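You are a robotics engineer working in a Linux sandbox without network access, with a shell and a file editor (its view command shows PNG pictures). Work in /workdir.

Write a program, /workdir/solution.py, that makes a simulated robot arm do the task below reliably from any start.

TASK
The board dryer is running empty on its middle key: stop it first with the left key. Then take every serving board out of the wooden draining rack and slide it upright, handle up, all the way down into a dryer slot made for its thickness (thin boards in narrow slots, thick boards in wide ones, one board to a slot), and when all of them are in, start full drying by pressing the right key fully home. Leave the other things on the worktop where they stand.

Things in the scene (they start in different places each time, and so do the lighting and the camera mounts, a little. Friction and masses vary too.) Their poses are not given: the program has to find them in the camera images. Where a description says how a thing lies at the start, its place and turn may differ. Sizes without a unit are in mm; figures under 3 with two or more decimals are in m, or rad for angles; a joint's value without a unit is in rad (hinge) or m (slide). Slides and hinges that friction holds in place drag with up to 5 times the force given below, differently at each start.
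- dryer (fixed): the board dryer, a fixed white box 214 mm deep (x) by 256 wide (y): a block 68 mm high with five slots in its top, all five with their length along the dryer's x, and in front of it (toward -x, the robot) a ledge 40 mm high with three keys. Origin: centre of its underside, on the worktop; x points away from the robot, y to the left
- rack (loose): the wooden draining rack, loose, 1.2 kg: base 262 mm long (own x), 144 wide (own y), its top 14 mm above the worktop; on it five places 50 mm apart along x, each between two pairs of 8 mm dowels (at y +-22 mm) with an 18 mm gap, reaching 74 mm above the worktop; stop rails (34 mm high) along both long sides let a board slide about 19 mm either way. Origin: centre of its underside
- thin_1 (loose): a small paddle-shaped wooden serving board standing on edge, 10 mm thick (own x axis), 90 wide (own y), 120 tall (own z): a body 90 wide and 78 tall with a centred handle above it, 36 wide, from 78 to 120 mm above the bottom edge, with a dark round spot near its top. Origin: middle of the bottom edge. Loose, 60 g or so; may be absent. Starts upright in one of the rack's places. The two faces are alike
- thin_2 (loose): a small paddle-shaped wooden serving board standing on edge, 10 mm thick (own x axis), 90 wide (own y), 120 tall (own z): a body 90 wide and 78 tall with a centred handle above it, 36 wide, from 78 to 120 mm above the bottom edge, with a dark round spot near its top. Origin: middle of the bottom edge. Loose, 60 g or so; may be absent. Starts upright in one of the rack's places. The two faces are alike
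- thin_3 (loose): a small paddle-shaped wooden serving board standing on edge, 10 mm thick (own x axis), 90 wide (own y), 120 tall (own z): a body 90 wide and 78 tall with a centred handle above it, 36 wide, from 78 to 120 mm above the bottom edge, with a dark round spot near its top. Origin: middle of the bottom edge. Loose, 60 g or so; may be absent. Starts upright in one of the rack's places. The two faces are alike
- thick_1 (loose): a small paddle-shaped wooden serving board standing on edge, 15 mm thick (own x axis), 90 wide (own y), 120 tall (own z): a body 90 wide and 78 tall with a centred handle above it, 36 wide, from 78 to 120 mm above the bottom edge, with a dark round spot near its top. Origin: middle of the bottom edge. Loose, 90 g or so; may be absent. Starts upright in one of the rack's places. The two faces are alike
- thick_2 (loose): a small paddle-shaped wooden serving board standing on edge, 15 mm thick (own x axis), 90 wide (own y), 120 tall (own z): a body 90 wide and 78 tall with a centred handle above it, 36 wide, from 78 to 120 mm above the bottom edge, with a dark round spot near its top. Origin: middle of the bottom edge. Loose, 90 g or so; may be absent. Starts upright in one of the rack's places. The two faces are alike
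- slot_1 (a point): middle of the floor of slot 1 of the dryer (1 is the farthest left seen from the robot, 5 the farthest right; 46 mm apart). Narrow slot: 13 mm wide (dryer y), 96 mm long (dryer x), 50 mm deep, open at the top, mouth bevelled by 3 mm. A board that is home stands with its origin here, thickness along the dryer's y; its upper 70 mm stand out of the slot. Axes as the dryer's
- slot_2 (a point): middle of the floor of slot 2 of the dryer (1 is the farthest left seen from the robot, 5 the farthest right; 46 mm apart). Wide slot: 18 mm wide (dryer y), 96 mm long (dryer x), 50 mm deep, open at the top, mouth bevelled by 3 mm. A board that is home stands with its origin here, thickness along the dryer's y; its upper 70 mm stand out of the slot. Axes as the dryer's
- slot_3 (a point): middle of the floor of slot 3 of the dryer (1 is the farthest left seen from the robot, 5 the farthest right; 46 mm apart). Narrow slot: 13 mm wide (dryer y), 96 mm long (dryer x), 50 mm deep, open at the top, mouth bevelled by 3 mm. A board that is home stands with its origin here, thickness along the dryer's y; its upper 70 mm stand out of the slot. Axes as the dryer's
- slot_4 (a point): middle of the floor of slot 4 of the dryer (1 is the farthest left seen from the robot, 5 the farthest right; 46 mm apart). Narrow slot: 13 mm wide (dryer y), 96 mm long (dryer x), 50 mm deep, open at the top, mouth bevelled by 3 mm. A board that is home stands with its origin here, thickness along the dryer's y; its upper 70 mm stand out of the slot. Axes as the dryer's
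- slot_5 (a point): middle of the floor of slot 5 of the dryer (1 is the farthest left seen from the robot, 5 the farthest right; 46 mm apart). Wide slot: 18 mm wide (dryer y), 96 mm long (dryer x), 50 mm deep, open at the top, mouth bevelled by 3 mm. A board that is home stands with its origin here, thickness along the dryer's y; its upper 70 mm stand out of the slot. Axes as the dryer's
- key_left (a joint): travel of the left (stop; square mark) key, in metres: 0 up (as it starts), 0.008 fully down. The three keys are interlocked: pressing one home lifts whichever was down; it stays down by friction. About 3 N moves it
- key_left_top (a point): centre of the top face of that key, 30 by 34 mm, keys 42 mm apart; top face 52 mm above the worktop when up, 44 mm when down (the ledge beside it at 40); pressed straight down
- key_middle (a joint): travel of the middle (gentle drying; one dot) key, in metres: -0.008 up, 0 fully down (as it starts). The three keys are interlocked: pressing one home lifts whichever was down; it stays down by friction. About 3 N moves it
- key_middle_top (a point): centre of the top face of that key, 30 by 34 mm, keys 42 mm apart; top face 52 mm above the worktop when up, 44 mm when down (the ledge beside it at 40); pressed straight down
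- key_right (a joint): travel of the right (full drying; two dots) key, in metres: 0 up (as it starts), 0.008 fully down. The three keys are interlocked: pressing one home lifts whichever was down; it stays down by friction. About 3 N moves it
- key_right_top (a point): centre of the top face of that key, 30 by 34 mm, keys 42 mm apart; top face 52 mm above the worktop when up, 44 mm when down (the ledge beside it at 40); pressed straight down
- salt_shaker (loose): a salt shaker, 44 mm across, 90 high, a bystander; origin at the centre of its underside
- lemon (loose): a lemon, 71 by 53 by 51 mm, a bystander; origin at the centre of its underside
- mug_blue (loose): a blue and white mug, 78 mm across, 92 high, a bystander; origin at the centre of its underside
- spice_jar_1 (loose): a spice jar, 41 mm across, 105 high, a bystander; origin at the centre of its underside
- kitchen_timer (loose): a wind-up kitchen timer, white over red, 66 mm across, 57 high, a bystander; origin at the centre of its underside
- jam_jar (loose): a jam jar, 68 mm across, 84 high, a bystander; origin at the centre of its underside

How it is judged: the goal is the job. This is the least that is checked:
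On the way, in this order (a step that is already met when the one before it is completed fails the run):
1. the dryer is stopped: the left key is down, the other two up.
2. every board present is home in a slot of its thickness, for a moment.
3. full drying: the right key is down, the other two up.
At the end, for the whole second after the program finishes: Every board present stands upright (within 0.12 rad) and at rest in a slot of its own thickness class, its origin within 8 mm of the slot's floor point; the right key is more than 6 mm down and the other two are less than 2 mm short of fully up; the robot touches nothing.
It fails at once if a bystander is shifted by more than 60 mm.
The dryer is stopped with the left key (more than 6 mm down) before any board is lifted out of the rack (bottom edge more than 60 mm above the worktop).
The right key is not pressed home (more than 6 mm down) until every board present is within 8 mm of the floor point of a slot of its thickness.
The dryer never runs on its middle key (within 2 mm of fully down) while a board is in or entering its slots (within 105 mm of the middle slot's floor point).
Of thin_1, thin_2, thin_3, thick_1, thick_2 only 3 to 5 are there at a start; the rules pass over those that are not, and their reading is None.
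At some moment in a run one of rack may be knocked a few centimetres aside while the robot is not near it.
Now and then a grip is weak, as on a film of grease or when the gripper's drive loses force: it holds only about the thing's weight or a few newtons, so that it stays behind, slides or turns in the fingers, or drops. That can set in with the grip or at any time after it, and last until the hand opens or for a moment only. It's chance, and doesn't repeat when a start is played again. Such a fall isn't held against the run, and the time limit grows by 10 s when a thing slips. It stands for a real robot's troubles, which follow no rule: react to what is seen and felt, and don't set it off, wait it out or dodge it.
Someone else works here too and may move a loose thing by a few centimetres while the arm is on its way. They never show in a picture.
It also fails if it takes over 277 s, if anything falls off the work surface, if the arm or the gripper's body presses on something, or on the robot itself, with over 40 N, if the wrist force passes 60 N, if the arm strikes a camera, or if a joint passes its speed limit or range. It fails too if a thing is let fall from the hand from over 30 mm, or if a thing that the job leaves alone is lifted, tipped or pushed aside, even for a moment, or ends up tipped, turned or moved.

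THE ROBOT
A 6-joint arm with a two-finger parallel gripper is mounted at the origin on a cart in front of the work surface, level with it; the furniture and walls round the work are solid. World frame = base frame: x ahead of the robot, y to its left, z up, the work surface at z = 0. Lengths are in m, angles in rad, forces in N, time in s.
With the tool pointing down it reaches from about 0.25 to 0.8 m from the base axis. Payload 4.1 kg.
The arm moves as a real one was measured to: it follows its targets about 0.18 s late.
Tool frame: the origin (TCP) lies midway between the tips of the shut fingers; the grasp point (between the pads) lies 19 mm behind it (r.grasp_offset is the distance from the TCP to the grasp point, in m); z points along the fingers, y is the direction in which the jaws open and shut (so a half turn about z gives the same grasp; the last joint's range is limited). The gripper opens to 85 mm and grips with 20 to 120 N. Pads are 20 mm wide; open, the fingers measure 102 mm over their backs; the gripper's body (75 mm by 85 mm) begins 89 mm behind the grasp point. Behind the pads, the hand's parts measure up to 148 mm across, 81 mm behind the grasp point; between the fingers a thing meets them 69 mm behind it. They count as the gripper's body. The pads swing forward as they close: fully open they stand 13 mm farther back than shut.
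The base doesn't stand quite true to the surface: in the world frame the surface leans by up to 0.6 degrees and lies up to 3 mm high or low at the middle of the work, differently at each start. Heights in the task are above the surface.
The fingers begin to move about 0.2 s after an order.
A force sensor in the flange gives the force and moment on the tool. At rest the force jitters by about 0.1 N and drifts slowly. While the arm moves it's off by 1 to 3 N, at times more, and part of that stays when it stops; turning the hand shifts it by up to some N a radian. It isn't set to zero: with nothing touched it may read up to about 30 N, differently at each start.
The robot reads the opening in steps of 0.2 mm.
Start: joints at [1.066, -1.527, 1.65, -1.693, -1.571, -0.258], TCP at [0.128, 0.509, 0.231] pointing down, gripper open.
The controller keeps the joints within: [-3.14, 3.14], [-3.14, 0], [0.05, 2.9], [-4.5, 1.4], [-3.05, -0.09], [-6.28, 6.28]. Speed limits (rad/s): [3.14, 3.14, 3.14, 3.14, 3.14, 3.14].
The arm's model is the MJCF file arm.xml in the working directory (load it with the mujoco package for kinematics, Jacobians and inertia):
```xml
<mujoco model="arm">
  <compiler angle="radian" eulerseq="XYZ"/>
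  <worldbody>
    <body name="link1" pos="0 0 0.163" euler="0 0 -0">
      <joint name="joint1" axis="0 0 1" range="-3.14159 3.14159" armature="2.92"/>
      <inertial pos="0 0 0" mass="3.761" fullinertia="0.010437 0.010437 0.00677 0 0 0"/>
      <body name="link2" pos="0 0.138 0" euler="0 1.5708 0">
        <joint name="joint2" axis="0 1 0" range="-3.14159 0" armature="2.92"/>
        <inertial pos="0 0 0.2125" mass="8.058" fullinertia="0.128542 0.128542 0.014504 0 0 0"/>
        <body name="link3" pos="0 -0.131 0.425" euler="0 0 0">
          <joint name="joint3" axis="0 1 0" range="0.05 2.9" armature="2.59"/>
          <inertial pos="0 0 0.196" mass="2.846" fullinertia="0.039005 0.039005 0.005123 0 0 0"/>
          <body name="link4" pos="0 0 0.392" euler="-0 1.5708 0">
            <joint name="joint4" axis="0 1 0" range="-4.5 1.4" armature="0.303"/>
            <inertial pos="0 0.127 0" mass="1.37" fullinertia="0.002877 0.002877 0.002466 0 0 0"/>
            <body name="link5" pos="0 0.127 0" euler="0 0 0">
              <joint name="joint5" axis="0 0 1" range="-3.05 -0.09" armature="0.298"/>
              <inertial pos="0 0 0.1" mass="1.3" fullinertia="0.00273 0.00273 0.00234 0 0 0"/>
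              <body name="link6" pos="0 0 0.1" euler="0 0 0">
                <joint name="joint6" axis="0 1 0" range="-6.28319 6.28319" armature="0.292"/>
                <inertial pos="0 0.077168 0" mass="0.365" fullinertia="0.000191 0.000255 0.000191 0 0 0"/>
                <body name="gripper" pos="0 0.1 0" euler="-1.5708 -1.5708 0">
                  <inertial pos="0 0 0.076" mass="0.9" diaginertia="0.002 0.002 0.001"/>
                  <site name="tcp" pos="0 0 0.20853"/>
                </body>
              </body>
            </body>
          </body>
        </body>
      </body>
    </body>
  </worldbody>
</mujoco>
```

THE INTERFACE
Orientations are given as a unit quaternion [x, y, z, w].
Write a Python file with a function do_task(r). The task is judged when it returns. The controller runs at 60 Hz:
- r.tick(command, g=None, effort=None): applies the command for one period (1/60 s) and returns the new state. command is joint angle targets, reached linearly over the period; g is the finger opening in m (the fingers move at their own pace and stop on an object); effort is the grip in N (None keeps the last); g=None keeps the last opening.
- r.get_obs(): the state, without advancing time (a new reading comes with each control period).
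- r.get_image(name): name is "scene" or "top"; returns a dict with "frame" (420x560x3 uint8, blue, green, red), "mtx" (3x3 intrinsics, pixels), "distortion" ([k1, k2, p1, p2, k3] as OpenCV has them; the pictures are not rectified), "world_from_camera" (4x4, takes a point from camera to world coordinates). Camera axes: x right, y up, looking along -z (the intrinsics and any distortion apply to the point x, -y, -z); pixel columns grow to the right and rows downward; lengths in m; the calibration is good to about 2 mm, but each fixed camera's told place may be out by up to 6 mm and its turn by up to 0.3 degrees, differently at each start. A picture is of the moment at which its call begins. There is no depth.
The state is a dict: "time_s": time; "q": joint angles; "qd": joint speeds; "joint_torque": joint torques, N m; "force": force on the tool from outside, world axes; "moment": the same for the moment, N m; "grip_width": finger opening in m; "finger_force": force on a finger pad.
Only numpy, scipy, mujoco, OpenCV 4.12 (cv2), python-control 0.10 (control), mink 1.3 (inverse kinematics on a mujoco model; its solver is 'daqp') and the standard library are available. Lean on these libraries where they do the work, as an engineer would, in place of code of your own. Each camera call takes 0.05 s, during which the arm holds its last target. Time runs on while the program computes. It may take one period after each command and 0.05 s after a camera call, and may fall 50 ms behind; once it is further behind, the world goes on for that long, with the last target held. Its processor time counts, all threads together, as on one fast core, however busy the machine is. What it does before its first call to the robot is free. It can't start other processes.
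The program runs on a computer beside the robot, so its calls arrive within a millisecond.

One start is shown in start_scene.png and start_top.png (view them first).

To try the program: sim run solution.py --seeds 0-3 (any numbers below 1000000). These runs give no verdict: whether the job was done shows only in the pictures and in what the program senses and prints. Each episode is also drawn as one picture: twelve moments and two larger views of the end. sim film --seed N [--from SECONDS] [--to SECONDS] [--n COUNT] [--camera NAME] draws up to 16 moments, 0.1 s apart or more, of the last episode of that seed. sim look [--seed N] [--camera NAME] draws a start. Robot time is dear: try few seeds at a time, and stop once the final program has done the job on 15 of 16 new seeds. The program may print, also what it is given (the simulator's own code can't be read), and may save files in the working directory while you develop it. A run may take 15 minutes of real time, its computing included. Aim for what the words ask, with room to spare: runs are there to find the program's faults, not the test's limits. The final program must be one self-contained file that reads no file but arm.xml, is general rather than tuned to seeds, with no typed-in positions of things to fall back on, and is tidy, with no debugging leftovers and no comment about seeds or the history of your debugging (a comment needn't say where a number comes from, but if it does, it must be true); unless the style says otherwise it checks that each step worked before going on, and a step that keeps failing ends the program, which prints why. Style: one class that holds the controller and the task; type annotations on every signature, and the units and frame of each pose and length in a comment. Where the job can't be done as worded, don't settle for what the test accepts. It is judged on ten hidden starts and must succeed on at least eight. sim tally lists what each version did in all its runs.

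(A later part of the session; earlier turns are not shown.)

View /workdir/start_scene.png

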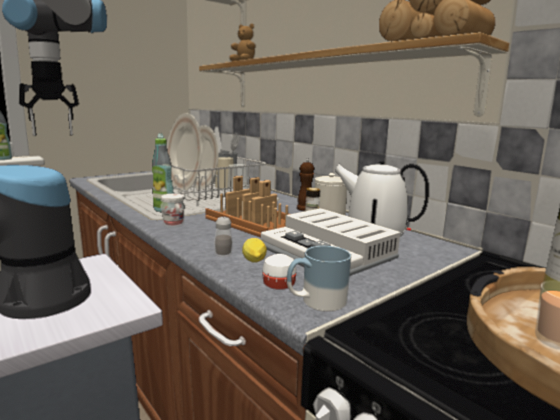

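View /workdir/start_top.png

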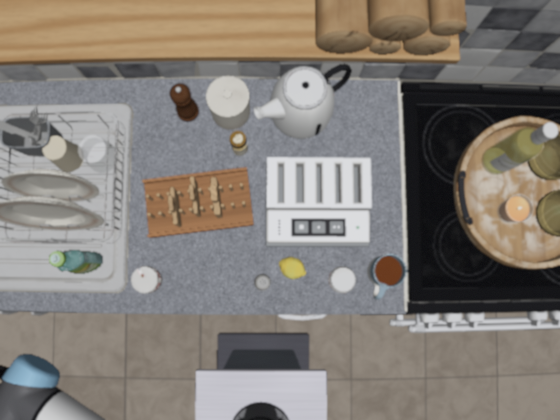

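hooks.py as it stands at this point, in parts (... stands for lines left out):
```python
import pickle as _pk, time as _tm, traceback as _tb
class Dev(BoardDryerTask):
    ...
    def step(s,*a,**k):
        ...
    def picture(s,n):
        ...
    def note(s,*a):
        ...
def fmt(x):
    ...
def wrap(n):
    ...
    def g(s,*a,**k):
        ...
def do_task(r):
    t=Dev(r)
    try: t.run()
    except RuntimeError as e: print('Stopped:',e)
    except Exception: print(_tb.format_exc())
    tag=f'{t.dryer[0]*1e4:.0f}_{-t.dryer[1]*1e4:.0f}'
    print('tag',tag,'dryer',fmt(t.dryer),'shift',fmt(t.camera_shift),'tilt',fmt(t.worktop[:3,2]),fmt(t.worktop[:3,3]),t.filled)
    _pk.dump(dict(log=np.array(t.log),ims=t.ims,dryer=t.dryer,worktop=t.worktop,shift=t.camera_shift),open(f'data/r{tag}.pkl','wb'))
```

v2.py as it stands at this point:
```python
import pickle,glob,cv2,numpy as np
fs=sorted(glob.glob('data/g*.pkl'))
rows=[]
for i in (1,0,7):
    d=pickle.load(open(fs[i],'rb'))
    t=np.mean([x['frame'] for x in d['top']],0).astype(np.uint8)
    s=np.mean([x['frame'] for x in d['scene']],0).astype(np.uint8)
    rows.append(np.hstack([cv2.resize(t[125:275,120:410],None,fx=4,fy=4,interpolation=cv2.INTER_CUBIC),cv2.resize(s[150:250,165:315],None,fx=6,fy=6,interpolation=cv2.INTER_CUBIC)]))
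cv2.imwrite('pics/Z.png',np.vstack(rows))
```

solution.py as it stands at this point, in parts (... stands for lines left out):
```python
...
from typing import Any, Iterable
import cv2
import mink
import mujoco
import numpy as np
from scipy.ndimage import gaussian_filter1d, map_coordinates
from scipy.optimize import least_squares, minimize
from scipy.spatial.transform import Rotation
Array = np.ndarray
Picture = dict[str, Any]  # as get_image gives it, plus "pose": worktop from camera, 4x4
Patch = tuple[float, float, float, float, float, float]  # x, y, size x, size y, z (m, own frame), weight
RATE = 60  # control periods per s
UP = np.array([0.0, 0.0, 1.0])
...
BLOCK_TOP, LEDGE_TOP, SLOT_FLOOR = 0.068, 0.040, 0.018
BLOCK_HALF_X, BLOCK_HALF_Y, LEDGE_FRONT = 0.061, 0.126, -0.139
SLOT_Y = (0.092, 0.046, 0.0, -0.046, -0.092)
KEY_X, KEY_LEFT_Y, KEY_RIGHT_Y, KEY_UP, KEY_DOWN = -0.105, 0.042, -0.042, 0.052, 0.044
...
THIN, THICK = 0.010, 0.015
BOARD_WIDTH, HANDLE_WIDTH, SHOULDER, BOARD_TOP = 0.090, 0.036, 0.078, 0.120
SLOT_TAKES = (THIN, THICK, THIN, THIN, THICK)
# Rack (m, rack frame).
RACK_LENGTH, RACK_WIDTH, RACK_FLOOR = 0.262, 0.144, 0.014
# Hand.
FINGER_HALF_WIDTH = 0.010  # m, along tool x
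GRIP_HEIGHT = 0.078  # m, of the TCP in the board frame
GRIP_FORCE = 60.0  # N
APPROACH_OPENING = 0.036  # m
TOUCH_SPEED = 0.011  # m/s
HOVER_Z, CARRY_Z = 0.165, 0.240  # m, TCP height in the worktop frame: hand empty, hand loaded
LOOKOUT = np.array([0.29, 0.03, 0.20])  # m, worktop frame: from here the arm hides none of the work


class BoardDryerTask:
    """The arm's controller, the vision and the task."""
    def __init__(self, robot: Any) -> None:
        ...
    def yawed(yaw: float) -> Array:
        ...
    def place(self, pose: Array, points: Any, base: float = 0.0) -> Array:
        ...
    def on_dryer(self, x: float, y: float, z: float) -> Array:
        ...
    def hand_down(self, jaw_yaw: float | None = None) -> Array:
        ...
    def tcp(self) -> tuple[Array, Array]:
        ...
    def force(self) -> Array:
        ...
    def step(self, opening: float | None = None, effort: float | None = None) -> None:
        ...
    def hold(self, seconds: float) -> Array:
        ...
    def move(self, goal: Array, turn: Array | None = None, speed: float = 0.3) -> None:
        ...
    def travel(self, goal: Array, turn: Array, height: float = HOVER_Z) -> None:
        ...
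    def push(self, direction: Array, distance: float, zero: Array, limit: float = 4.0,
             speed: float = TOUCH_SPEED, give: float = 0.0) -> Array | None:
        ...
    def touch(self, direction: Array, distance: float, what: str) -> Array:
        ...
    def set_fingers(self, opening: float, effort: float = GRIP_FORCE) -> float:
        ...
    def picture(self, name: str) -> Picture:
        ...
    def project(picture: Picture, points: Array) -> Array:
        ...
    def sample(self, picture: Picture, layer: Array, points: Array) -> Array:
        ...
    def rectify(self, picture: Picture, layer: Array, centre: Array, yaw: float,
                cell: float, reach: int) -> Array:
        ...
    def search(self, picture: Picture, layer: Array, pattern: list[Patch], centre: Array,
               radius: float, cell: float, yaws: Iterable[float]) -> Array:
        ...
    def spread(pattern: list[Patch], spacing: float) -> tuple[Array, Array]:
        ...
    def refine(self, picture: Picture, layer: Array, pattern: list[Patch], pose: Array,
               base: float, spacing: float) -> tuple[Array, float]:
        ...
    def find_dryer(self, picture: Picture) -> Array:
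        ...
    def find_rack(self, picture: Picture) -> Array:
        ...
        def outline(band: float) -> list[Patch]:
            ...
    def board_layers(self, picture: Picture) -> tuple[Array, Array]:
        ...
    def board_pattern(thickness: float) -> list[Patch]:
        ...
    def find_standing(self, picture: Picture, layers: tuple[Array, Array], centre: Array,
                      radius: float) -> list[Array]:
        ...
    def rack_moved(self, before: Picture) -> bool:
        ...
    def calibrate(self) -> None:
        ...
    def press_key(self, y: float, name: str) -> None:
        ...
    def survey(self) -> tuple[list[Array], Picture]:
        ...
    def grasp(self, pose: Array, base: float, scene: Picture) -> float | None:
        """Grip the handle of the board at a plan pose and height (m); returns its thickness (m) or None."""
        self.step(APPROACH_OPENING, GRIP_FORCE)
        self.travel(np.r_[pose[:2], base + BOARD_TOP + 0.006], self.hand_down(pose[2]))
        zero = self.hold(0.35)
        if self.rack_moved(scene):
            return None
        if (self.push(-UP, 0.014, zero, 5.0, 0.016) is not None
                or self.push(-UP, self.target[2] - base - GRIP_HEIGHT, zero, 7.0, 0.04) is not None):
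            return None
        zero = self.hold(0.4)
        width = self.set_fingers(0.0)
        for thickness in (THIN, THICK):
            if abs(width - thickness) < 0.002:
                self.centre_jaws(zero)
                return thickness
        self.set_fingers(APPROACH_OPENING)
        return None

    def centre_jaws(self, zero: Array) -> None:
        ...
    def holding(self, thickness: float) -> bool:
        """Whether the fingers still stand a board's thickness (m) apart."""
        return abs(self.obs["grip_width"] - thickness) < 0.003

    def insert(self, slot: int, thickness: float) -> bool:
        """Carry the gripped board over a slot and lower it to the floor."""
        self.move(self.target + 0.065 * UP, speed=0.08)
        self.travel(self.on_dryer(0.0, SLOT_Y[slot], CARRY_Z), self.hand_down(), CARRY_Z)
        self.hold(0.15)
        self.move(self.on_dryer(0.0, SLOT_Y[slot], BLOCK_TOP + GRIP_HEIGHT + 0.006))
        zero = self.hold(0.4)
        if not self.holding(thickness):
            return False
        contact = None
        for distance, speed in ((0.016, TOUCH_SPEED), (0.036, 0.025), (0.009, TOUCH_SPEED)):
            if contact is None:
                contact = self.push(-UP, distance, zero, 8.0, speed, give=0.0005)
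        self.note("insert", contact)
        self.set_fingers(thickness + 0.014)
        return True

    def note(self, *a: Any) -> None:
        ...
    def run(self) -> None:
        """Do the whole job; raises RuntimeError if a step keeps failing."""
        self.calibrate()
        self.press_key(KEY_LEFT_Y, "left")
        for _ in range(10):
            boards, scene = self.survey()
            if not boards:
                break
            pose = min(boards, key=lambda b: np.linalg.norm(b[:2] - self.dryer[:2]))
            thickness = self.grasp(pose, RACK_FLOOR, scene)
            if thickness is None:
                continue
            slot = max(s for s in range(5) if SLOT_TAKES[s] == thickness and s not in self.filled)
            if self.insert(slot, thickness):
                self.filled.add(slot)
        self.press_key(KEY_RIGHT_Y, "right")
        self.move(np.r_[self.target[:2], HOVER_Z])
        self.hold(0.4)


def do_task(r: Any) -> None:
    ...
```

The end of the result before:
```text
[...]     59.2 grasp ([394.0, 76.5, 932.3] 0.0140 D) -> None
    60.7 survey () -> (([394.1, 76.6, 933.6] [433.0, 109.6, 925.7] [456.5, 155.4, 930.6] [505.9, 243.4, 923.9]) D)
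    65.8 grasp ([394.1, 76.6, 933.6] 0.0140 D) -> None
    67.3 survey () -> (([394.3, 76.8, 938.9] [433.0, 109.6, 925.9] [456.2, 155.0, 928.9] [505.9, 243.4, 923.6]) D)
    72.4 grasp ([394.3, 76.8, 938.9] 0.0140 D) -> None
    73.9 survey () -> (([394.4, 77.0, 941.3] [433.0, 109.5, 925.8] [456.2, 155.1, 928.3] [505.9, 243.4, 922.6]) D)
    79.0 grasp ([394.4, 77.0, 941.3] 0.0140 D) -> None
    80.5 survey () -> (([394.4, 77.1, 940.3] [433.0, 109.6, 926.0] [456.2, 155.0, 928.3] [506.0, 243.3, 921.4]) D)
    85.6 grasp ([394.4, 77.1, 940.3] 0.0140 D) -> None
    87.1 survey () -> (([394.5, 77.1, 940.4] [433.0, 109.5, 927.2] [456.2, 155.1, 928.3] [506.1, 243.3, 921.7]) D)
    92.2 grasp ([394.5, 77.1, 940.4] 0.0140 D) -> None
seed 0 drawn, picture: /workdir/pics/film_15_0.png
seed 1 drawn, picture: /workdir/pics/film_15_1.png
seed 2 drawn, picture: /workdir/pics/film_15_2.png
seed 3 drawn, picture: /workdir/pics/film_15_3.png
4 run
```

```bash
cd /workdir; ls data; sim film --seed 1 --from 102.5 --to 105 --n 8; sim film --seed 1 --from 33 --to 37 --n 8
```

```text
exp1.pkl
g1799214600.965.pkl
g1799214601.083.pkl
g1799214625.006.pkl
g1799214632.293.pkl
g1799214640.361.pkl
g1799214647.411.pkl
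g1799214654.566.pkl
g1799214662.272.pkl
g1799214670.641.pkl
g1799214682.610.pkl
picture: /workdir/pics/part_0_1.png
picture: /workdir/pics/part_1_1.png
```

View /workdir/pics/part_0_1.png

View /workdir/pics/part_1_1.png

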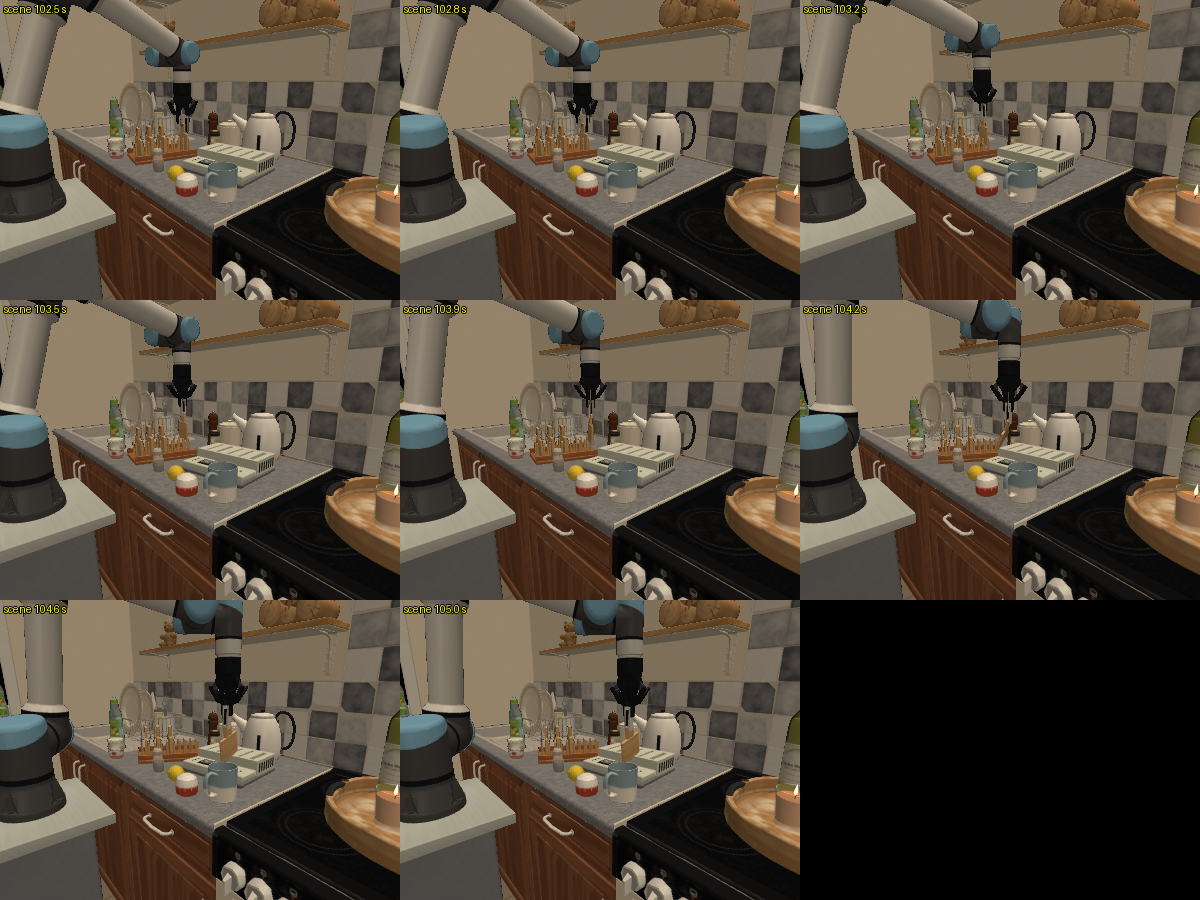

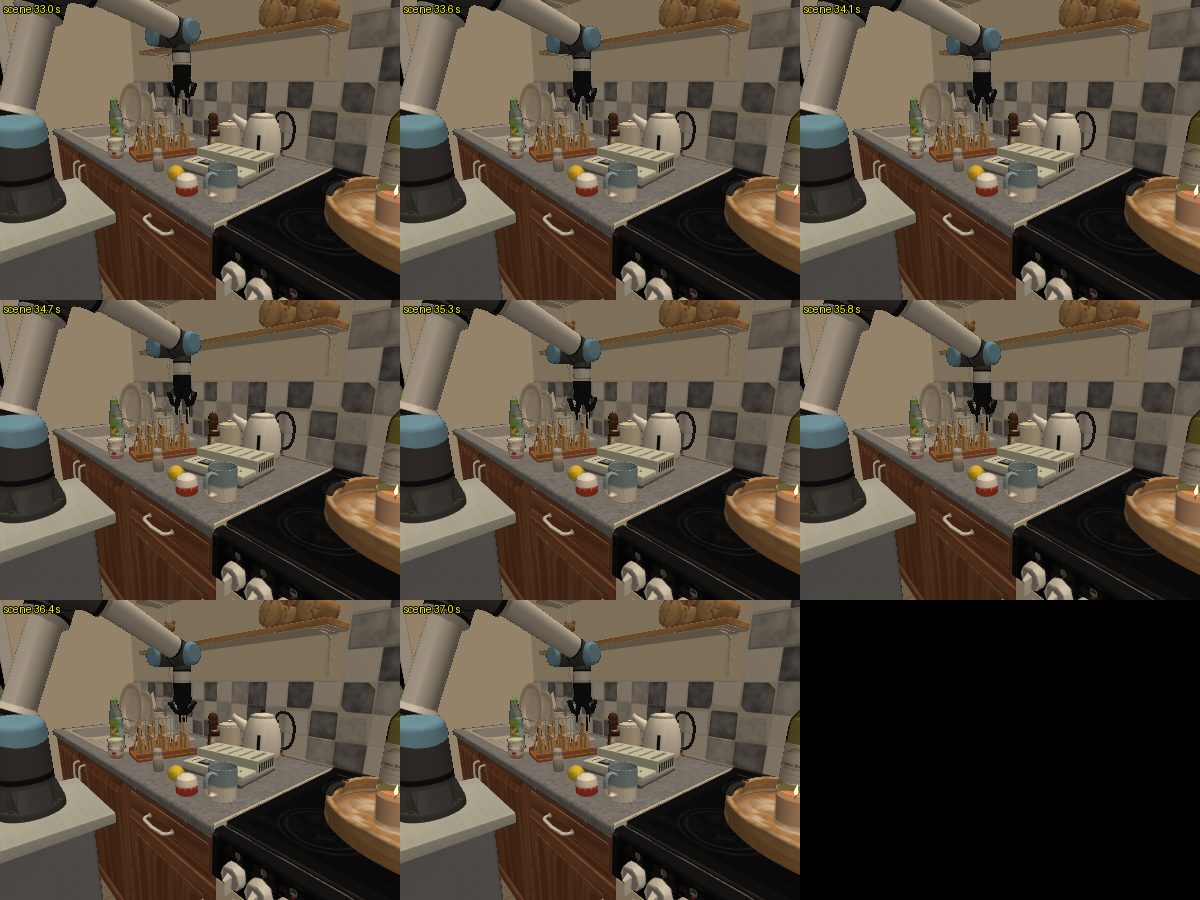

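```bash
cd /workdir; python - <<'E'
s=open('hooks.py').read()
s=s.replace("    except Exception: print(_tb.format_exc())\n","    except Exception: print(_tb.format_exc())\n    finally: save(t)\ndef save(t):\n")
open('hooks.py','w').write(s)
E
cat > x.py <<'E'
def run(s):
    s.calibrate(); s.press_key(KEY_LEFT_Y,'left')
    for k in range(2):
        b,sc=s.survey(); pose=b[0 if k==0 else -1]
        s.step(APPROACH_OPENING, GRIP_FORCE); s.travel(np.r_[pose[:2],.14],s.hand_down(pose[2])); z=s.hold(.4)
        print(s.push(-UP,.014,z,5,.016),s.push(-UP,.034,z,7,.04)); z=s.hold(.4)
        for e in (20,40,60,100):
            s.step(0.,e); L=[]
            for i in range(8): f=s.hold(.1); L.append((round(s.obs['grip_width']*1e3,1),round(s.obs['finger_force'])))
            print(e,L,(f-z).round(1))
        s.set_fingers(.036)
Dev.run=run
E
cat solution.py hooks.py x.py > dev.py; sim run dev.py --seeds 2
```

```text
seed 2: ran (50.84 s, 0.99 s of it while the program computed)
  peaks (forces smoothed over 0.04 s; joint_speed as a share of its limit): {'wrist_N': 18.21, 'joint_speed': 0.73}
  printed:
    27.8 press_key (0.0420 left) -> None
    29.7 survey () -> (([579.8, 178.3, 61.1] [479.0, 176.7, 69.0] [429.5, 163.2, 70.7] [629.2, 181.9, 61.2]) D)
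    None None
    20 [(36.0, 0), (34.6, 0), (20.2, 0), (14.2, 22), (14.2, 22), (14.2, 22), (14.2, 22), (14.2, 22)] [-0.1 -0.1  0.7]
    40 [(13.5, 44), (13.5, 44), (13.5, 44), (13.5, 44), (13.5, 44), (13.5, 44), (13.5, 44), (13.5, 44)] [-0.2 -0.3  1.7]
    60 [(12.8, 62), (12.8, 62), (12.8, 62), (12.8, 62), (12.8, 62), (12.8, 62), (12.8, 62), (12.8, 62)] [-0.3 -0.1  2.5]
    100 [(11.4, 103), (11.4, 103), (11.4, 103), (11.4, 103), (11.4, 103), (11.4, 103), (11.4, 103), (11.4, 103)] [-0.2  0.1  3.7]
    40.7 survey () -> (([579.4, 178.5, 66.6] [479.0, 176.7, 69.1] [429.5, 163.3, 71.8] [629.3, 181.9, 60.5]) D)
    None None
    20 [(36.0, 0), (34.6, 0), (20.2, 0), (9.3, 23), (9.3, 23), (9.3, 23), (9.3, 23), (9.3, 23)] [ 0.1 -0.1  0.5]
    40 [(8.4, 45), (8.4, 45), (8.4, 45), (8.4, 45), (8.4, 45), (8.4, 45), (8.4, 45), (8.4, 45)] [-0.1  0.   0.7]
    60 [(7.7, 63), (7.7, 63), (7.7, 63), (7.7, 63), (7.7, 63), (7.7, 63), (7.7, 63), (7.7, 63)] [ 0.1 -0.1  1.5]
    100 [(6.3, 103), (6.3, 103), (6.3, 103), (6.3, 103), (6.3, 103), (6.3, 103), (6.3, 103), (6.3, 103)] [ 0.2 -0.1  2.6]
    tag 6032_1271 dryer [603.2, -127.1, 34.0] shift [-7.3, -1.2, 0.0] tilt [-3.5, -6.4, 1000.0] [0.2, 0.3, -2.3] set()
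seed 2 drawn, picture: /workdir/pics/film_16_2.png
1 run
```

```bash
cd /workdir; python - <<'E'
s=open('solution.py').read()
s=s.replace('''GRIP_FORCE = 60.0  # N
''','''GRIP_FORCE = 60.0  # N
FINGER_FLEX = 3.5e-5  # m per N of grip by which the opening reads too small
''')
s=s.replace('''        width = self.set_fingers(0.0)
        for thickness in (THIN, THICK):
            if abs(width - thickness) < 0.002:''','''        self.set_fingers(0.0)
        for thickness in (THIN, THICK):
            if self.holding(thickness):''')
s=s.replace('''abs(self.obs["grip_width"] - thickness) < 0.003''','''abs(self.obs["grip_width"] + FINGER_FLEX * self.obs["finger_force"] - thickness) < 0.002''')
s=s.replace('''                self.filled.add(slot)
''','''                self.filled.add(slot)
        else:
            raise RuntimeError("boards left")
''')
s=s.replace('self.note("insert", contact)','self.note("insert", None if contact is None else contact - self.on_dryer(0.0, SLOT_Y[slot], SLOT_FLOOR + GRIP_HEIGHT))')
s=s.replace("for _ in range(10):\n            boards","for _ in range(8):\n            boards")
open('solution.py','w').write(s)
E
cat solution.py hooks.py snap.py > dev.py; sim run dev.py --seeds 0-1
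```

```text
seed 0: ran (93.62 s, 1.6 s of it while the program computed)
  peaks (forces smoothed over 0.04 s; joint_speed as a share of its limit): {'wrist_N': 19.42, 'joint_speed': 0.76}; upsets: ['rack knocked at 47.6 s']
  printed:
    27.7 press_key (0.0420 left) -> None
    29.6 survey () -> (([554.1, 196.5, -1244.5] [560.7, 69.7, 200.9] [563.1, 252.1, -1242.8]) D)
    34.7 grasp ([560.7, 69.7, 200.9] 0.0140 D) -> 0.0100
    38.6 insert (3 0.0100) -> False
    40.5 survey () -> (([554.1, 196.5, -1243.1] [561.4, 69.8, 205.6] [563.1, 252.1, -1243.2]) D)
    45.5 grasp ([561.4, 69.8, 205.6] 0.0140 D) -> 0.0100
    52.4 insert [-0.0, 0.0, 7.5]
    53.0 insert (3 0.0100) -> True
    55.1 survey () -> (([567.6, 155.0, -1247.3] [577.7, 207.9, -1255.0]) D)
    60.0 grasp ([567.6, 155.0, -1247.3] 0.0140 D) -> 0.0150
    67.7 insert [0.1, -0.1, -0.2]
    68.3 insert (4 0.0150) -> True
    70.5 survey () -> (([576.9, 210.4, -1247.0]) D)
    75.6 grasp ([576.9, 210.4, -1247.0] 0.0140 D) -> 0.0100
    83.3 insert [0.1, -0.0, -0.3]
    83.8 insert (2 0.0100) -> True
    85.9 survey () -> (() D)
    91.3 press_key (-0.0420 right) -> None
    tag 6159_1724 dryer [615.9, -172.4, -144.7] shift [-4.8, 0.5, 0.0] tilt [-1.5, -4.4, 1000.0] [0.1, 0.2, 1.8] {2, 3, 4}
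seed 1: ran (100.46 s, 1.56 s of it while the program computed)
  peaks (forces smoothed over 0.04 s; joint_speed as a share of its limit): {'wrist_N': 21.22, 'joint_speed': 0.69}; upsets: ['rack knocked at 39.3 s']
  printed:
    29.1 press_key (0.0420 left) -> None
    31.1 survey () -> (([516.2, 202.6, -223.6] [469.8, 223.9, -227.0] [416.5, 215.2, -225.2] [615.1, 188.4, -230.9]) D)
    36.2 grasp ([615.1, 188.4, -230.9] 0.0140 D) -> 0.0100
    43.7 insert [0.1, -0.0, -0.3]
    44.3 insert (3 0.0100) -> True
    46.4 survey () -> (([496.9, 178.3, -235.1] [451.0, 201.4, -230.4] [395.7, 191.6, -236.7]) D)
    51.7 grasp ([496.9, 178.3, -235.1] 0.0140 D) -> 0.0150
    59.5 insert [0.1, -0.0, -0.2]
    60.0 insert (4 0.0150) -> True
    62.2 survey () -> (([451.0, 201.4, -230.8] [397.4, 191.3, -231.2]) D)
    67.5 grasp ([451.0, 201.4, -230.8] 0.0140 D) -> 0.0150
    75.1 insert [0.0, 0.0, -0.1]
    75.6 insert (1 0.0150) -> True
    77.5 survey () -> (([397.4, 191.1, -231.4]) D)
    82.6 grasp ([397.4, 191.1, -231.4] 0.0140 D) -> 0.0100
    90.3 insert [0.1, -0.1, -0.2]
    90.8 insert (2 0.0100) -> True
    92.8 survey () -> (() D)
    98.1 press_key (-0.0420 right) -> None
    tag 6102_1268 dryer [610.2, -126.8, 135.3] shift [3.0, -7.0, 0.0] tilt [6.4, 1.6, 1000.0] [-0.3, -0.1, 3.2] {1, 2, 3, 4}
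seed 0 drawn, picture: /workdir/pics/film_18_0.png
seed 1 drawn, picture: /workdir/pics/film_18_1.png
2 run
```

View /workdir/pics/film_18_0.png

```bash
cd /workdir; cat > pl.py <<'E'
import sys,pickle,numpy as np,cv2
d=pickle.load(open(f'data/r{sys.argv[1]}.pkl','rb')); t0,t1=map(float,sys.argv[2:4]); st=int(sys.argv[4]) if len(sys.argv)>4 else 6
l=d['log']; l=l[(l[:,0]>=t0)&(l[:,0]<=t1)]
np.set_printoptions(suppress=True,linewidth=200)
for r in l[::st]: print(f'{r[0]:.2f}',(r[4:7]*1e3).round(1),(r[7:10]-l[0,7:10]).round(1),(r[10:13]-l[0,10:13]).round(2),round(r[13]*1e3,1),round(r[14],1))
T=[]
for t,n,p,tcp,w in d['ims']:
    if t0<=t<=t1:
        c=cv2.resize(p['frame'][70:300,170:430] if n=='scene' else p['frame'][80:310,130:390],None,fx=2,fy=2,interpolation=cv2.INTER_CUBIC); cv2.putText(c,f'{t:.1f}',(5,20),0,.7,(0,0,255),2); T.append(c)
T=T[::max(1,(len(T)+11)//12)]
while len(T)%4: T.append(T[0]*0)
if T: cv2.imwrite('pics/Z.png',np.vstack([np.hstack(T[i:i+4]) for i in range(0,len(T),4)]))
E
python pl.py 6159_1724 33.5 38.7 6;  python pl.py 6159_1724 44.5 53 10; python pl.py 6159_1724 33 66 1000
```

View /workdir/pics/Z.png

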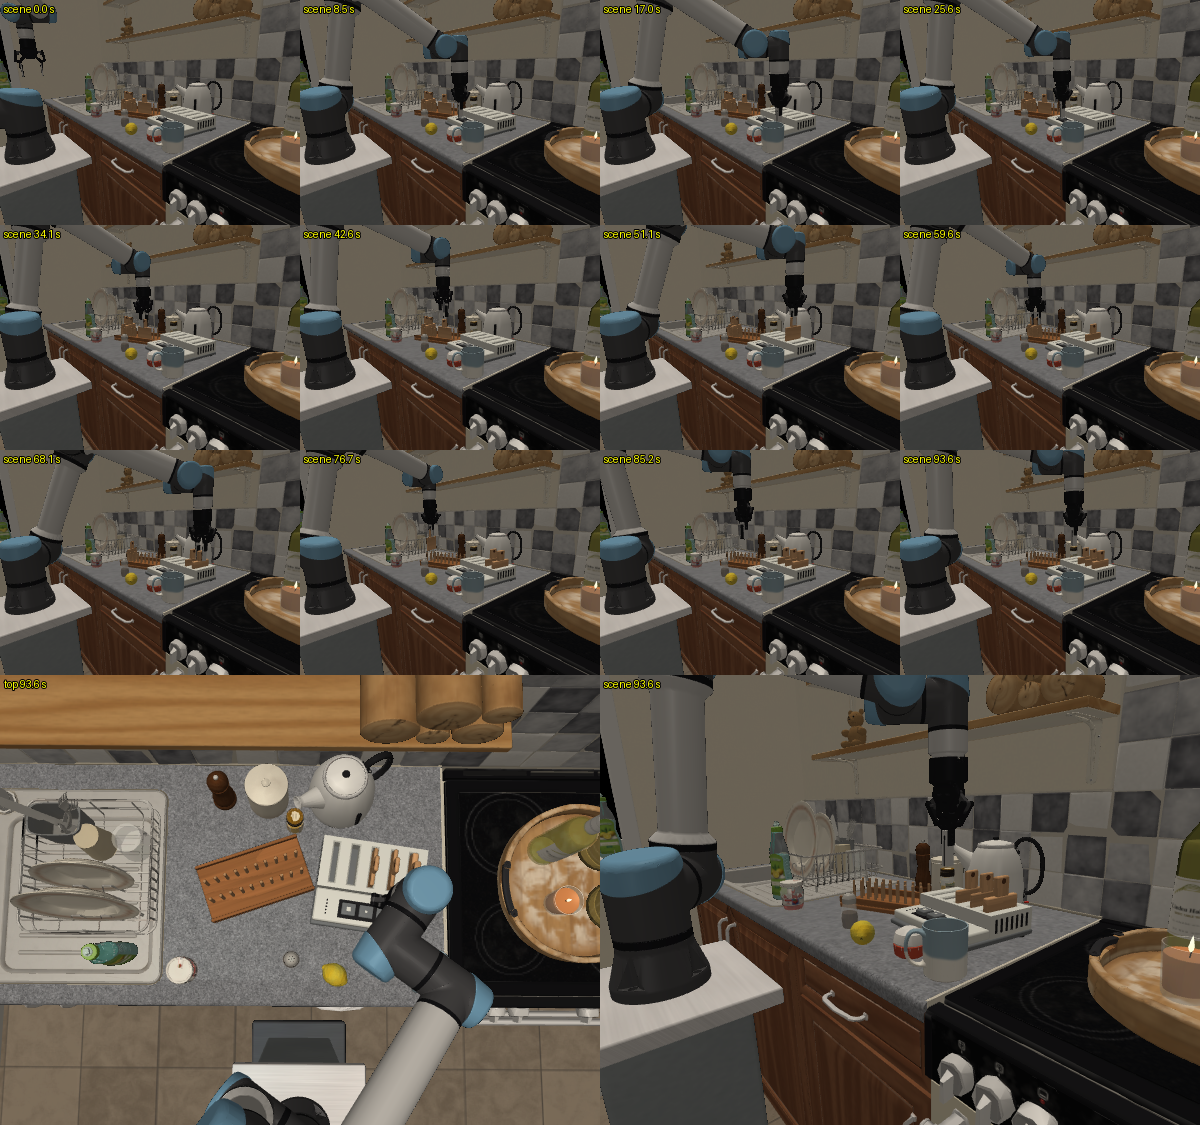

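```text
33.51 [560.7  69.6 111. ] [0. 0. 0.] [0. 0. 0.] 36.0 0.0
33.61 [560.7  69.7 107. ] [ 1.6 -0.7  0.3] [-0.02 -0.04  0.01] 36.0 0.0
33.71 [560.7  69.7 103. ] [ 1.2 -0.5  0.2] [-0.01 -0.03 -0.01] 36.0 0.0
33.81 [560.7  69.7  99. ] [ 1.7 -0.8  0.9] [-0.01 -0.02  0.01] 36.0 0.0
33.91 [560.7  69.7  95.2] [ 1.1 -1.7  0.8] [-0.04 -0.02 -0.01] 36.0 0.0
34.01 [560.6  69.7  93.2] [ 0.9 -1.2  0. ] [-0.02 -0.02 -0.01] 36.0 0.0
34.11 [560.7  69.7  92.4] [ 0.6 -0.5  0.2] [-0.03 -0.02  0.01] 36.0 0.0
34.21 [560.7  69.7  92.1] [ 0.7 -0.7  0.2] [-0.01 -0.02  0.01] 36.0 0.0
34.31 [560.7  69.7  92. ] [ 0.7 -0.6  0.2] [-0.02 -0.02  0.01] 36.0 0.0
34.41 [560.7  69.7  92. ] [ 1.1 -0.6  0.1] [-0.02 -0.03 -0.01] 36.0 0.0
34.51 [560.7  69.7  92. ] [ 1.  -1.1  0.1] [-0.02 -0.02 -0.  ] 22.5 0.0
34.61 [560.8  69.7  92.1] [ 1.9 -0.3  4.6] [ 0.19 -0.18  0.01] 8.1 49.1
34.71 [560.9  69.7  92.2] [ 1.2 -0.6  2.3] [ 0.03 -0.1   0.  ] 7.7 61.7
34.81 [560.8  69.6  92.2] [ 1.1 -0.7  2.3] [-0.02  0.03 -0.01] 7.7 61.7
34.91 [560.6  69.7  92.3] [ 0.9 -0.6 -0.4] [-0.01 -0.02 -0.01] 10.0 2.2
35.01 [560.6  69.7  94.8] [ 1.1 -0.5 -1.9] [-0.01 -0.04  0.  ] 10.0 2.1
35.11 [560.6  69.6 101.3] [ 2.1 -0.8 -1.4] [-0.01 -0.05 -0.  ] 10.0 1.7
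35.21 [560.7  69.6 111.9] [ 0.9 -0.6 -0.7] [-0.02  0.02 -0.  ] 10.0 1.3
35.31 [560.8  69.6 125. ] [-0.6 -0.3  1.1] [ 0. -0.  0.] 9.7 2.0
35.41 [561.   69.6 137.9] [ 0.4 -0.9 -1. ] [-0.04 -0.01 -0.01] 4.9 0.0
35.51 [561.   69.6 147.8] [ 0.7 -1.3  0.8] [-0.02 -0.02 -0.  ] 0.0 0.0
35.61 [560.9  69.6 153.5] [ 0.5 -1.1 -0.1] [-0.02 -0.    0.  ] 0.0 0.0
35.71 [560.7  69.6 156.5] [ 0.5 -0.4 -1.1] [-0.   -0.01  0.01] 0.0 0.0
35.81 [560.5  69.7 163.6] [ 1.2  0.6 -2.2] [-0.01  0.01 -0.  ] 0.0 0.0
35.91 [560.7  69.6 179.8] [ 1.1 -1.6 -1.3] [-0.03 -0.02 -0.  ] 0.0 0.0
36.01 [561.2  69.6 202. ] [ 1.  -1.   0.8] [-0.02 -0.02  0.01] 0.0 0.0
36.11 [561.4  69.6 221.9] [ 0.4 -0.9  0.5] [-0.02 -0.02 -0.01] 0.0 0.0
36.21 [561.2  69.6 233.2] [ 0.5 -1.5 -0.2] [ 0.   -0.02 -0.01] 0.0 0.0
36.31 [560.9  69.6 237.6] [ 0.5 -0.6 -0.6] [0.02 0.01 0.01] 0.0 0.0
36.41 [560.9  68.8 239.2] [ 0.1  0.5 -1.4] [ 0.06  0.01 -0.01] 0.0 0.0
36.51 [561.7  64.2 239.8] [ 1.7  0.3 -0.5] [ 0.12  0.   -0.  ] 0.0 0.0
36.61 [563.8  52.2 240. ] [ 1.2  1.6 -1.5] [ 0.14  0.01 -0.01] 0.0 0.0
36.71 [567.7  30.9 240.1] [ 1.2  0.6 -1.1] [ 0.11 -0.   -0.01] 0.0 0.0
36.81 [573.3   0.5 240.1] [2.3 0.9 0.1] [ 0.08 -0.08 -0.02] 0.0 0.0
36.91 [580.  -36.8 240.2] [ 5.   1.1 -1.8] [-0.02 -0.13 -0.04] 0.0 0.0
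37.01 [587.2 -77.8 240.2] [6.8 1.8 0.2] [-0.1  -0.18 -0.05] 0.0 0.0
37.11 [ 594.1 -118.3  240.3] [4.9 0.4 0.5] [-0.18 -0.25 -0.08] 0.0 0.0
37.21 [ 599.9 -154.4  240.2] [ 5.9  1.5 -0.2] [-0.21 -0.28 -0.08] 0.0 0.0
37.31 [ 604.3 -182.9  240.1] [ 6.5  1.8 -0.1] [-0.26 -0.32 -0.09] 0.0 0.0
37.41 [ 607.  -201.9  239.9] [ 6.8  4.2 -0. ] [-0.22 -0.37 -0.11] 0.0 0.0
37.51 [ 608.4 -211.8  239.9] [ 5.9  3.8 -1. ] [-0.18 -0.35 -0.12] 0.0 0.0
37.61 [ 609.  -215.8  239.9] [ 5.9  4.6 -1. ] [-0.13 -0.35 -0.13] 0.0 0.0
37.71 [ 609.2 -217.2  239.9] [5.5 5.4 0.3] [-0.08 -0.32 -0.12] 0.0 0.0
37.81 [ 609.4 -217.8  237.2] [5.3 6.  1.6] [-0.05 -0.33 -0.13] 0.0 0.0
37.91 [ 609.7 -218.1  226.3] [5.6 4.7 2.3] [-0.05 -0.34 -0.12] 0.0 0.0
38.01 [ 609.9 -218.2  206.1] [5.5 6.1 1.6] [-0.06 -0.34 -0.12] 0.0 0.0
38.11 [ 609.8 -218.2  182.8] [5.9 4.7 0.1] [-0.09 -0.37 -0.13] 0.0 0.0
38.21 [ 609.4 -218.   165.1] [ 6.9  4.6 -0.6] [-0.1  -0.36 -0.15] 0.0 0.0
38.31 [ 609.2 -217.9  156.7] [ 6.4  5.7 -1. ] [-0.06 -0.37 -0.13] 0.0 0.0
38.41 [ 609.3 -217.9  153.6] [6.2 4.8 0.3] [-0.08 -0.36 -0.13] 0.0 0.0
38.51 [ 609.3 -217.9  152.5] [5.8 5.1 0.1] [-0.08 -0.35 -0.13] 0.0 0.0
38.61 [ 609.3 -217.9  152.2] [ 5.9  5.4 -0. ] [-0.07 -0.35 -0.13] 0.0 0.0
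44.51 [561.4  69.8 101.7] [0. 0. 0.] [0. 0. 0.] 36.0 0.0
44.67 [561.4  69.8  95.2] [-0.4 -0.4  0.2] [-0.    0.01  0.02] 36.0 0.0
44.84 [561.4  69.8  92.6] [-0.8 -0.4 -0. ] [ 0.01 -0.01 -0.  ] 36.0 0.0
45.01 [561.4  69.8  92.1] [-0.3 -1.   0.3] [-0.01 -0.01  0.01] 36.0 0.0
45.17 [561.4  69.8  92. ] [-0.6 -1.2  0.3] [-0.01 -0.01  0.01] 36.0 0.0
45.34 [561.4  69.8  92. ] [-0.5 -1.   0.1] [-0.02 -0.    0.  ] 12.5 0.0
45.51 [561.6  69.8  92.2] [-0.5 -1.   2.2] [-0.   -0.06  0.02] 7.7 61.6
45.67 [561.4  69.8  92.4] [-0.7 -1.  -0.4] [-0.02  0.01  0.01] 7.7 61.4
45.84 [561.3  69.8  98.6] [-0.3 -0.5 -1. ] [ 0.02 -0.01  0.01] 7.7 61.4
46.01 [561.4  69.8 116.1] [-0.5 -0.5 -1.1] [ 0.   -0.    0.01] 7.7 61.4
46.17 [561.7  69.7 137.8] [-0.8 -1.1  0.2] [-0.    0.02  0.01] 7.7 61.4
46.39 [561.6  69.8 154. ] [-1.2 -0.6 -0.5] [-0.02  0.03 -0.01] 7.7 61.4
46.56 [561.3  69.8 158.4] [ 0.  -0.8 -1.7] [-0.02  0.   -0.  ] 7.7 61.4
46.73 [561.4  69.8 179.8] [-2.7  0.4 -2.1] [ 0.    0.01 -0.  ] 7.7 61.4
46.89 [562.1  69.7 216.1] [-0.6  0.4  1.2] [-0.01 -0.01 -0.  ] 7.7 61.4
47.11 [561.7  69.7 237.2] [-1.  -0.5 -0. ] [0.01 0.   0.  ] 9.5 15.6
47.27 [561.6  68.9 239.5] [-1.1  0.9 -0.2] [0.1  0.02 0.02] 7.0 65.6
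47.44 [563.7  56.8 239.9] [0.2 1.1 0.4] [ 0.16  0.01 -0.01] 7.0 65.6
47.61 [570.2  20.2 240. ] [-1.2  0.8 -1.3] [ 0.12 -0.02 -0.01] 7.0 65.6
47.77 [581.  -39.7 240.1] [ 3.   2.1 -0.2] [-0.01 -0.11 -0.03] 7.0 65.7
47.94 [ 592.8 -108.8  240.2] [6.5 2.7 1.1] [-0.16 -0.22 -0.07] 7.0 65.7
48.11 [ 602.2 -168.3  240.1] [ 5.2  3.  -2.7] [-0.25 -0.28 -0.08] 7.0 65.7
48.27 [ 607.3 -203.6  239.8] [ 3.9  3.6 -0.8] [-0.23 -0.32 -0.11] 7.0 65.7
48.44 [ 608.9 -215.3  239.8] [ 5.1  5.4 -0.3] [-0.13 -0.35 -0.12] 7.0 65.7
48.61 [ 609.3 -217.5  239.2] [4.3 5.  0.7] [-0.05 -0.32 -0.12] 7.0 65.7
48.77 [ 609.7 -218.1  223.4] [4.4 5.2 0.3] [-0.05 -0.33 -0.12] 7.0 65.7
48.94 [ 609.8 -218.2  186.4] [ 5.1  5.  -1.4] [-0.06 -0.35 -0.12] 7.0 65.7
49.11 [ 609.3 -217.9  159.8] [ 4.9  4.8 -1. ] [-0.06 -0.33 -0.12] 7.0 65.7
49.27 [ 609.2 -217.9  153.3] [ 4.4  5.7 -0.3] [-0.06 -0.34 -0.12] 7.0 65.7
49.44 [ 609.3 -217.9  152.2] [4.9 5.3 0.2] [-0.05 -0.35 -0.13] 7.0 65.7
49.61 [ 609.3 -217.9  151.5] [5.1 5.7 0.3] [-0.06 -0.35 -0.12] 7.0 65.7
49.77 [ 609.3 -217.9  150. ] [4.8 5.4 0. ] [-0.07 -0.35 -0.12] 7.0 65.7
49.94 [ 609.3 -217.9  148.2] [4.7 4.9 0.3] [-0.08 -0.36 -0.13] 7.0 65.7
50.11 [ 609.3 -217.9  146.3] [5.3 5.3 0.1] [-0.07 -0.35 -0.14] 7.0 65.7
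50.27 [ 609.3 -217.9  144.5] [ 4.8  5.5 -0.2] [-0.06 -0.34 -0.13] 7.0 65.7
50.44 [ 609.3 -217.9  142.7] [ 4.8  5.7 -0.1] [-0.05 -0.34 -0.12] 7.0 65.7
50.61 [ 609.3 -217.9  140.8] [ 4.3  5.9 -0.1] [-0.06 -0.34 -0.12] 7.0 65.7
50.77 [ 609.3 -217.9  139. ] [ 4.5  5.1 -0. ] [-0.06 -0.34 -0.13] 7.0 65.7
50.94 [ 609.3 -217.9  137.1] [ 4.2  5.4 -0.1] [-0.05 -0.33 -0.12] 7.0 65.7
51.11 [ 609.3 -217.9  134.2] [ 3.9  4.9 -0.6] [-0.06 -0.33 -0.13] 7.0 65.7
51.27 [ 609.3 -217.9  130.3] [4.3 6.  0.3] [-0.03 -0.32 -0.12] 7.0 65.7
51.44 [ 609.3 -217.9  126.1] [ 4.9  5.6 -0.3] [-0.06 -0.33 -0.11] 7.0 65.7
51.61 [ 609.3 -217.9  121.9] [5.1 5.7 0.3] [-0.05 -0.36 -0.12] 7.0 65.7
51.77 [ 609.3 -217.9  117.8] [ 4.8  4.8 -0.3] [-0.07 -0.35 -0.12] 7.0 65.7
51.94 [ 609.3 -217.9  113.6] [ 3.6  4.9 -0.7] [-0.09 -0.32 -0.11] 7.0 65.7
52.11 [ 609.3 -217.9  109.4] [ 3.9  5.4 -0.8] [-0.09 -0.31 -0.12] 7.0 65.7
52.27 [ 609.3 -217.9  105.2] [ 4.3  5.3 -0.8] [-0.08 -0.34 -0.12] 7.0 65.7
52.44 [ 609.7 -218.2  103.4] [3.5 5.3 8.9] [ 0.09 -0.11 -0.12] 7.0 66.8
52.61 [ 609.3 -217.9  103.7] [ 4.5  4.9 -0.1] [-0.09 -0.34 -0.12] 7.0 65.8
52.77 [ 609.3 -217.9  104. ] [ 4.8  5.1 -0.2] [-0.08 -0.33 -0.12] 23.7 0.0
52.94 [ 609.3 -217.9  104. ] [ 4.6  4.9 -0.1] [-0.09 -0.34 -0.13] 23.9 0.0
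33.01 [560.7  69.7 128. ] [0. 0. 0.] [0. 0. 0.] 36.0 0.0
50.12 [ 609.3 -217.9  146.2] [ 6.1  6.  -1.1] [-0.07 -0.36 -0.13] 7.0 65.7
```

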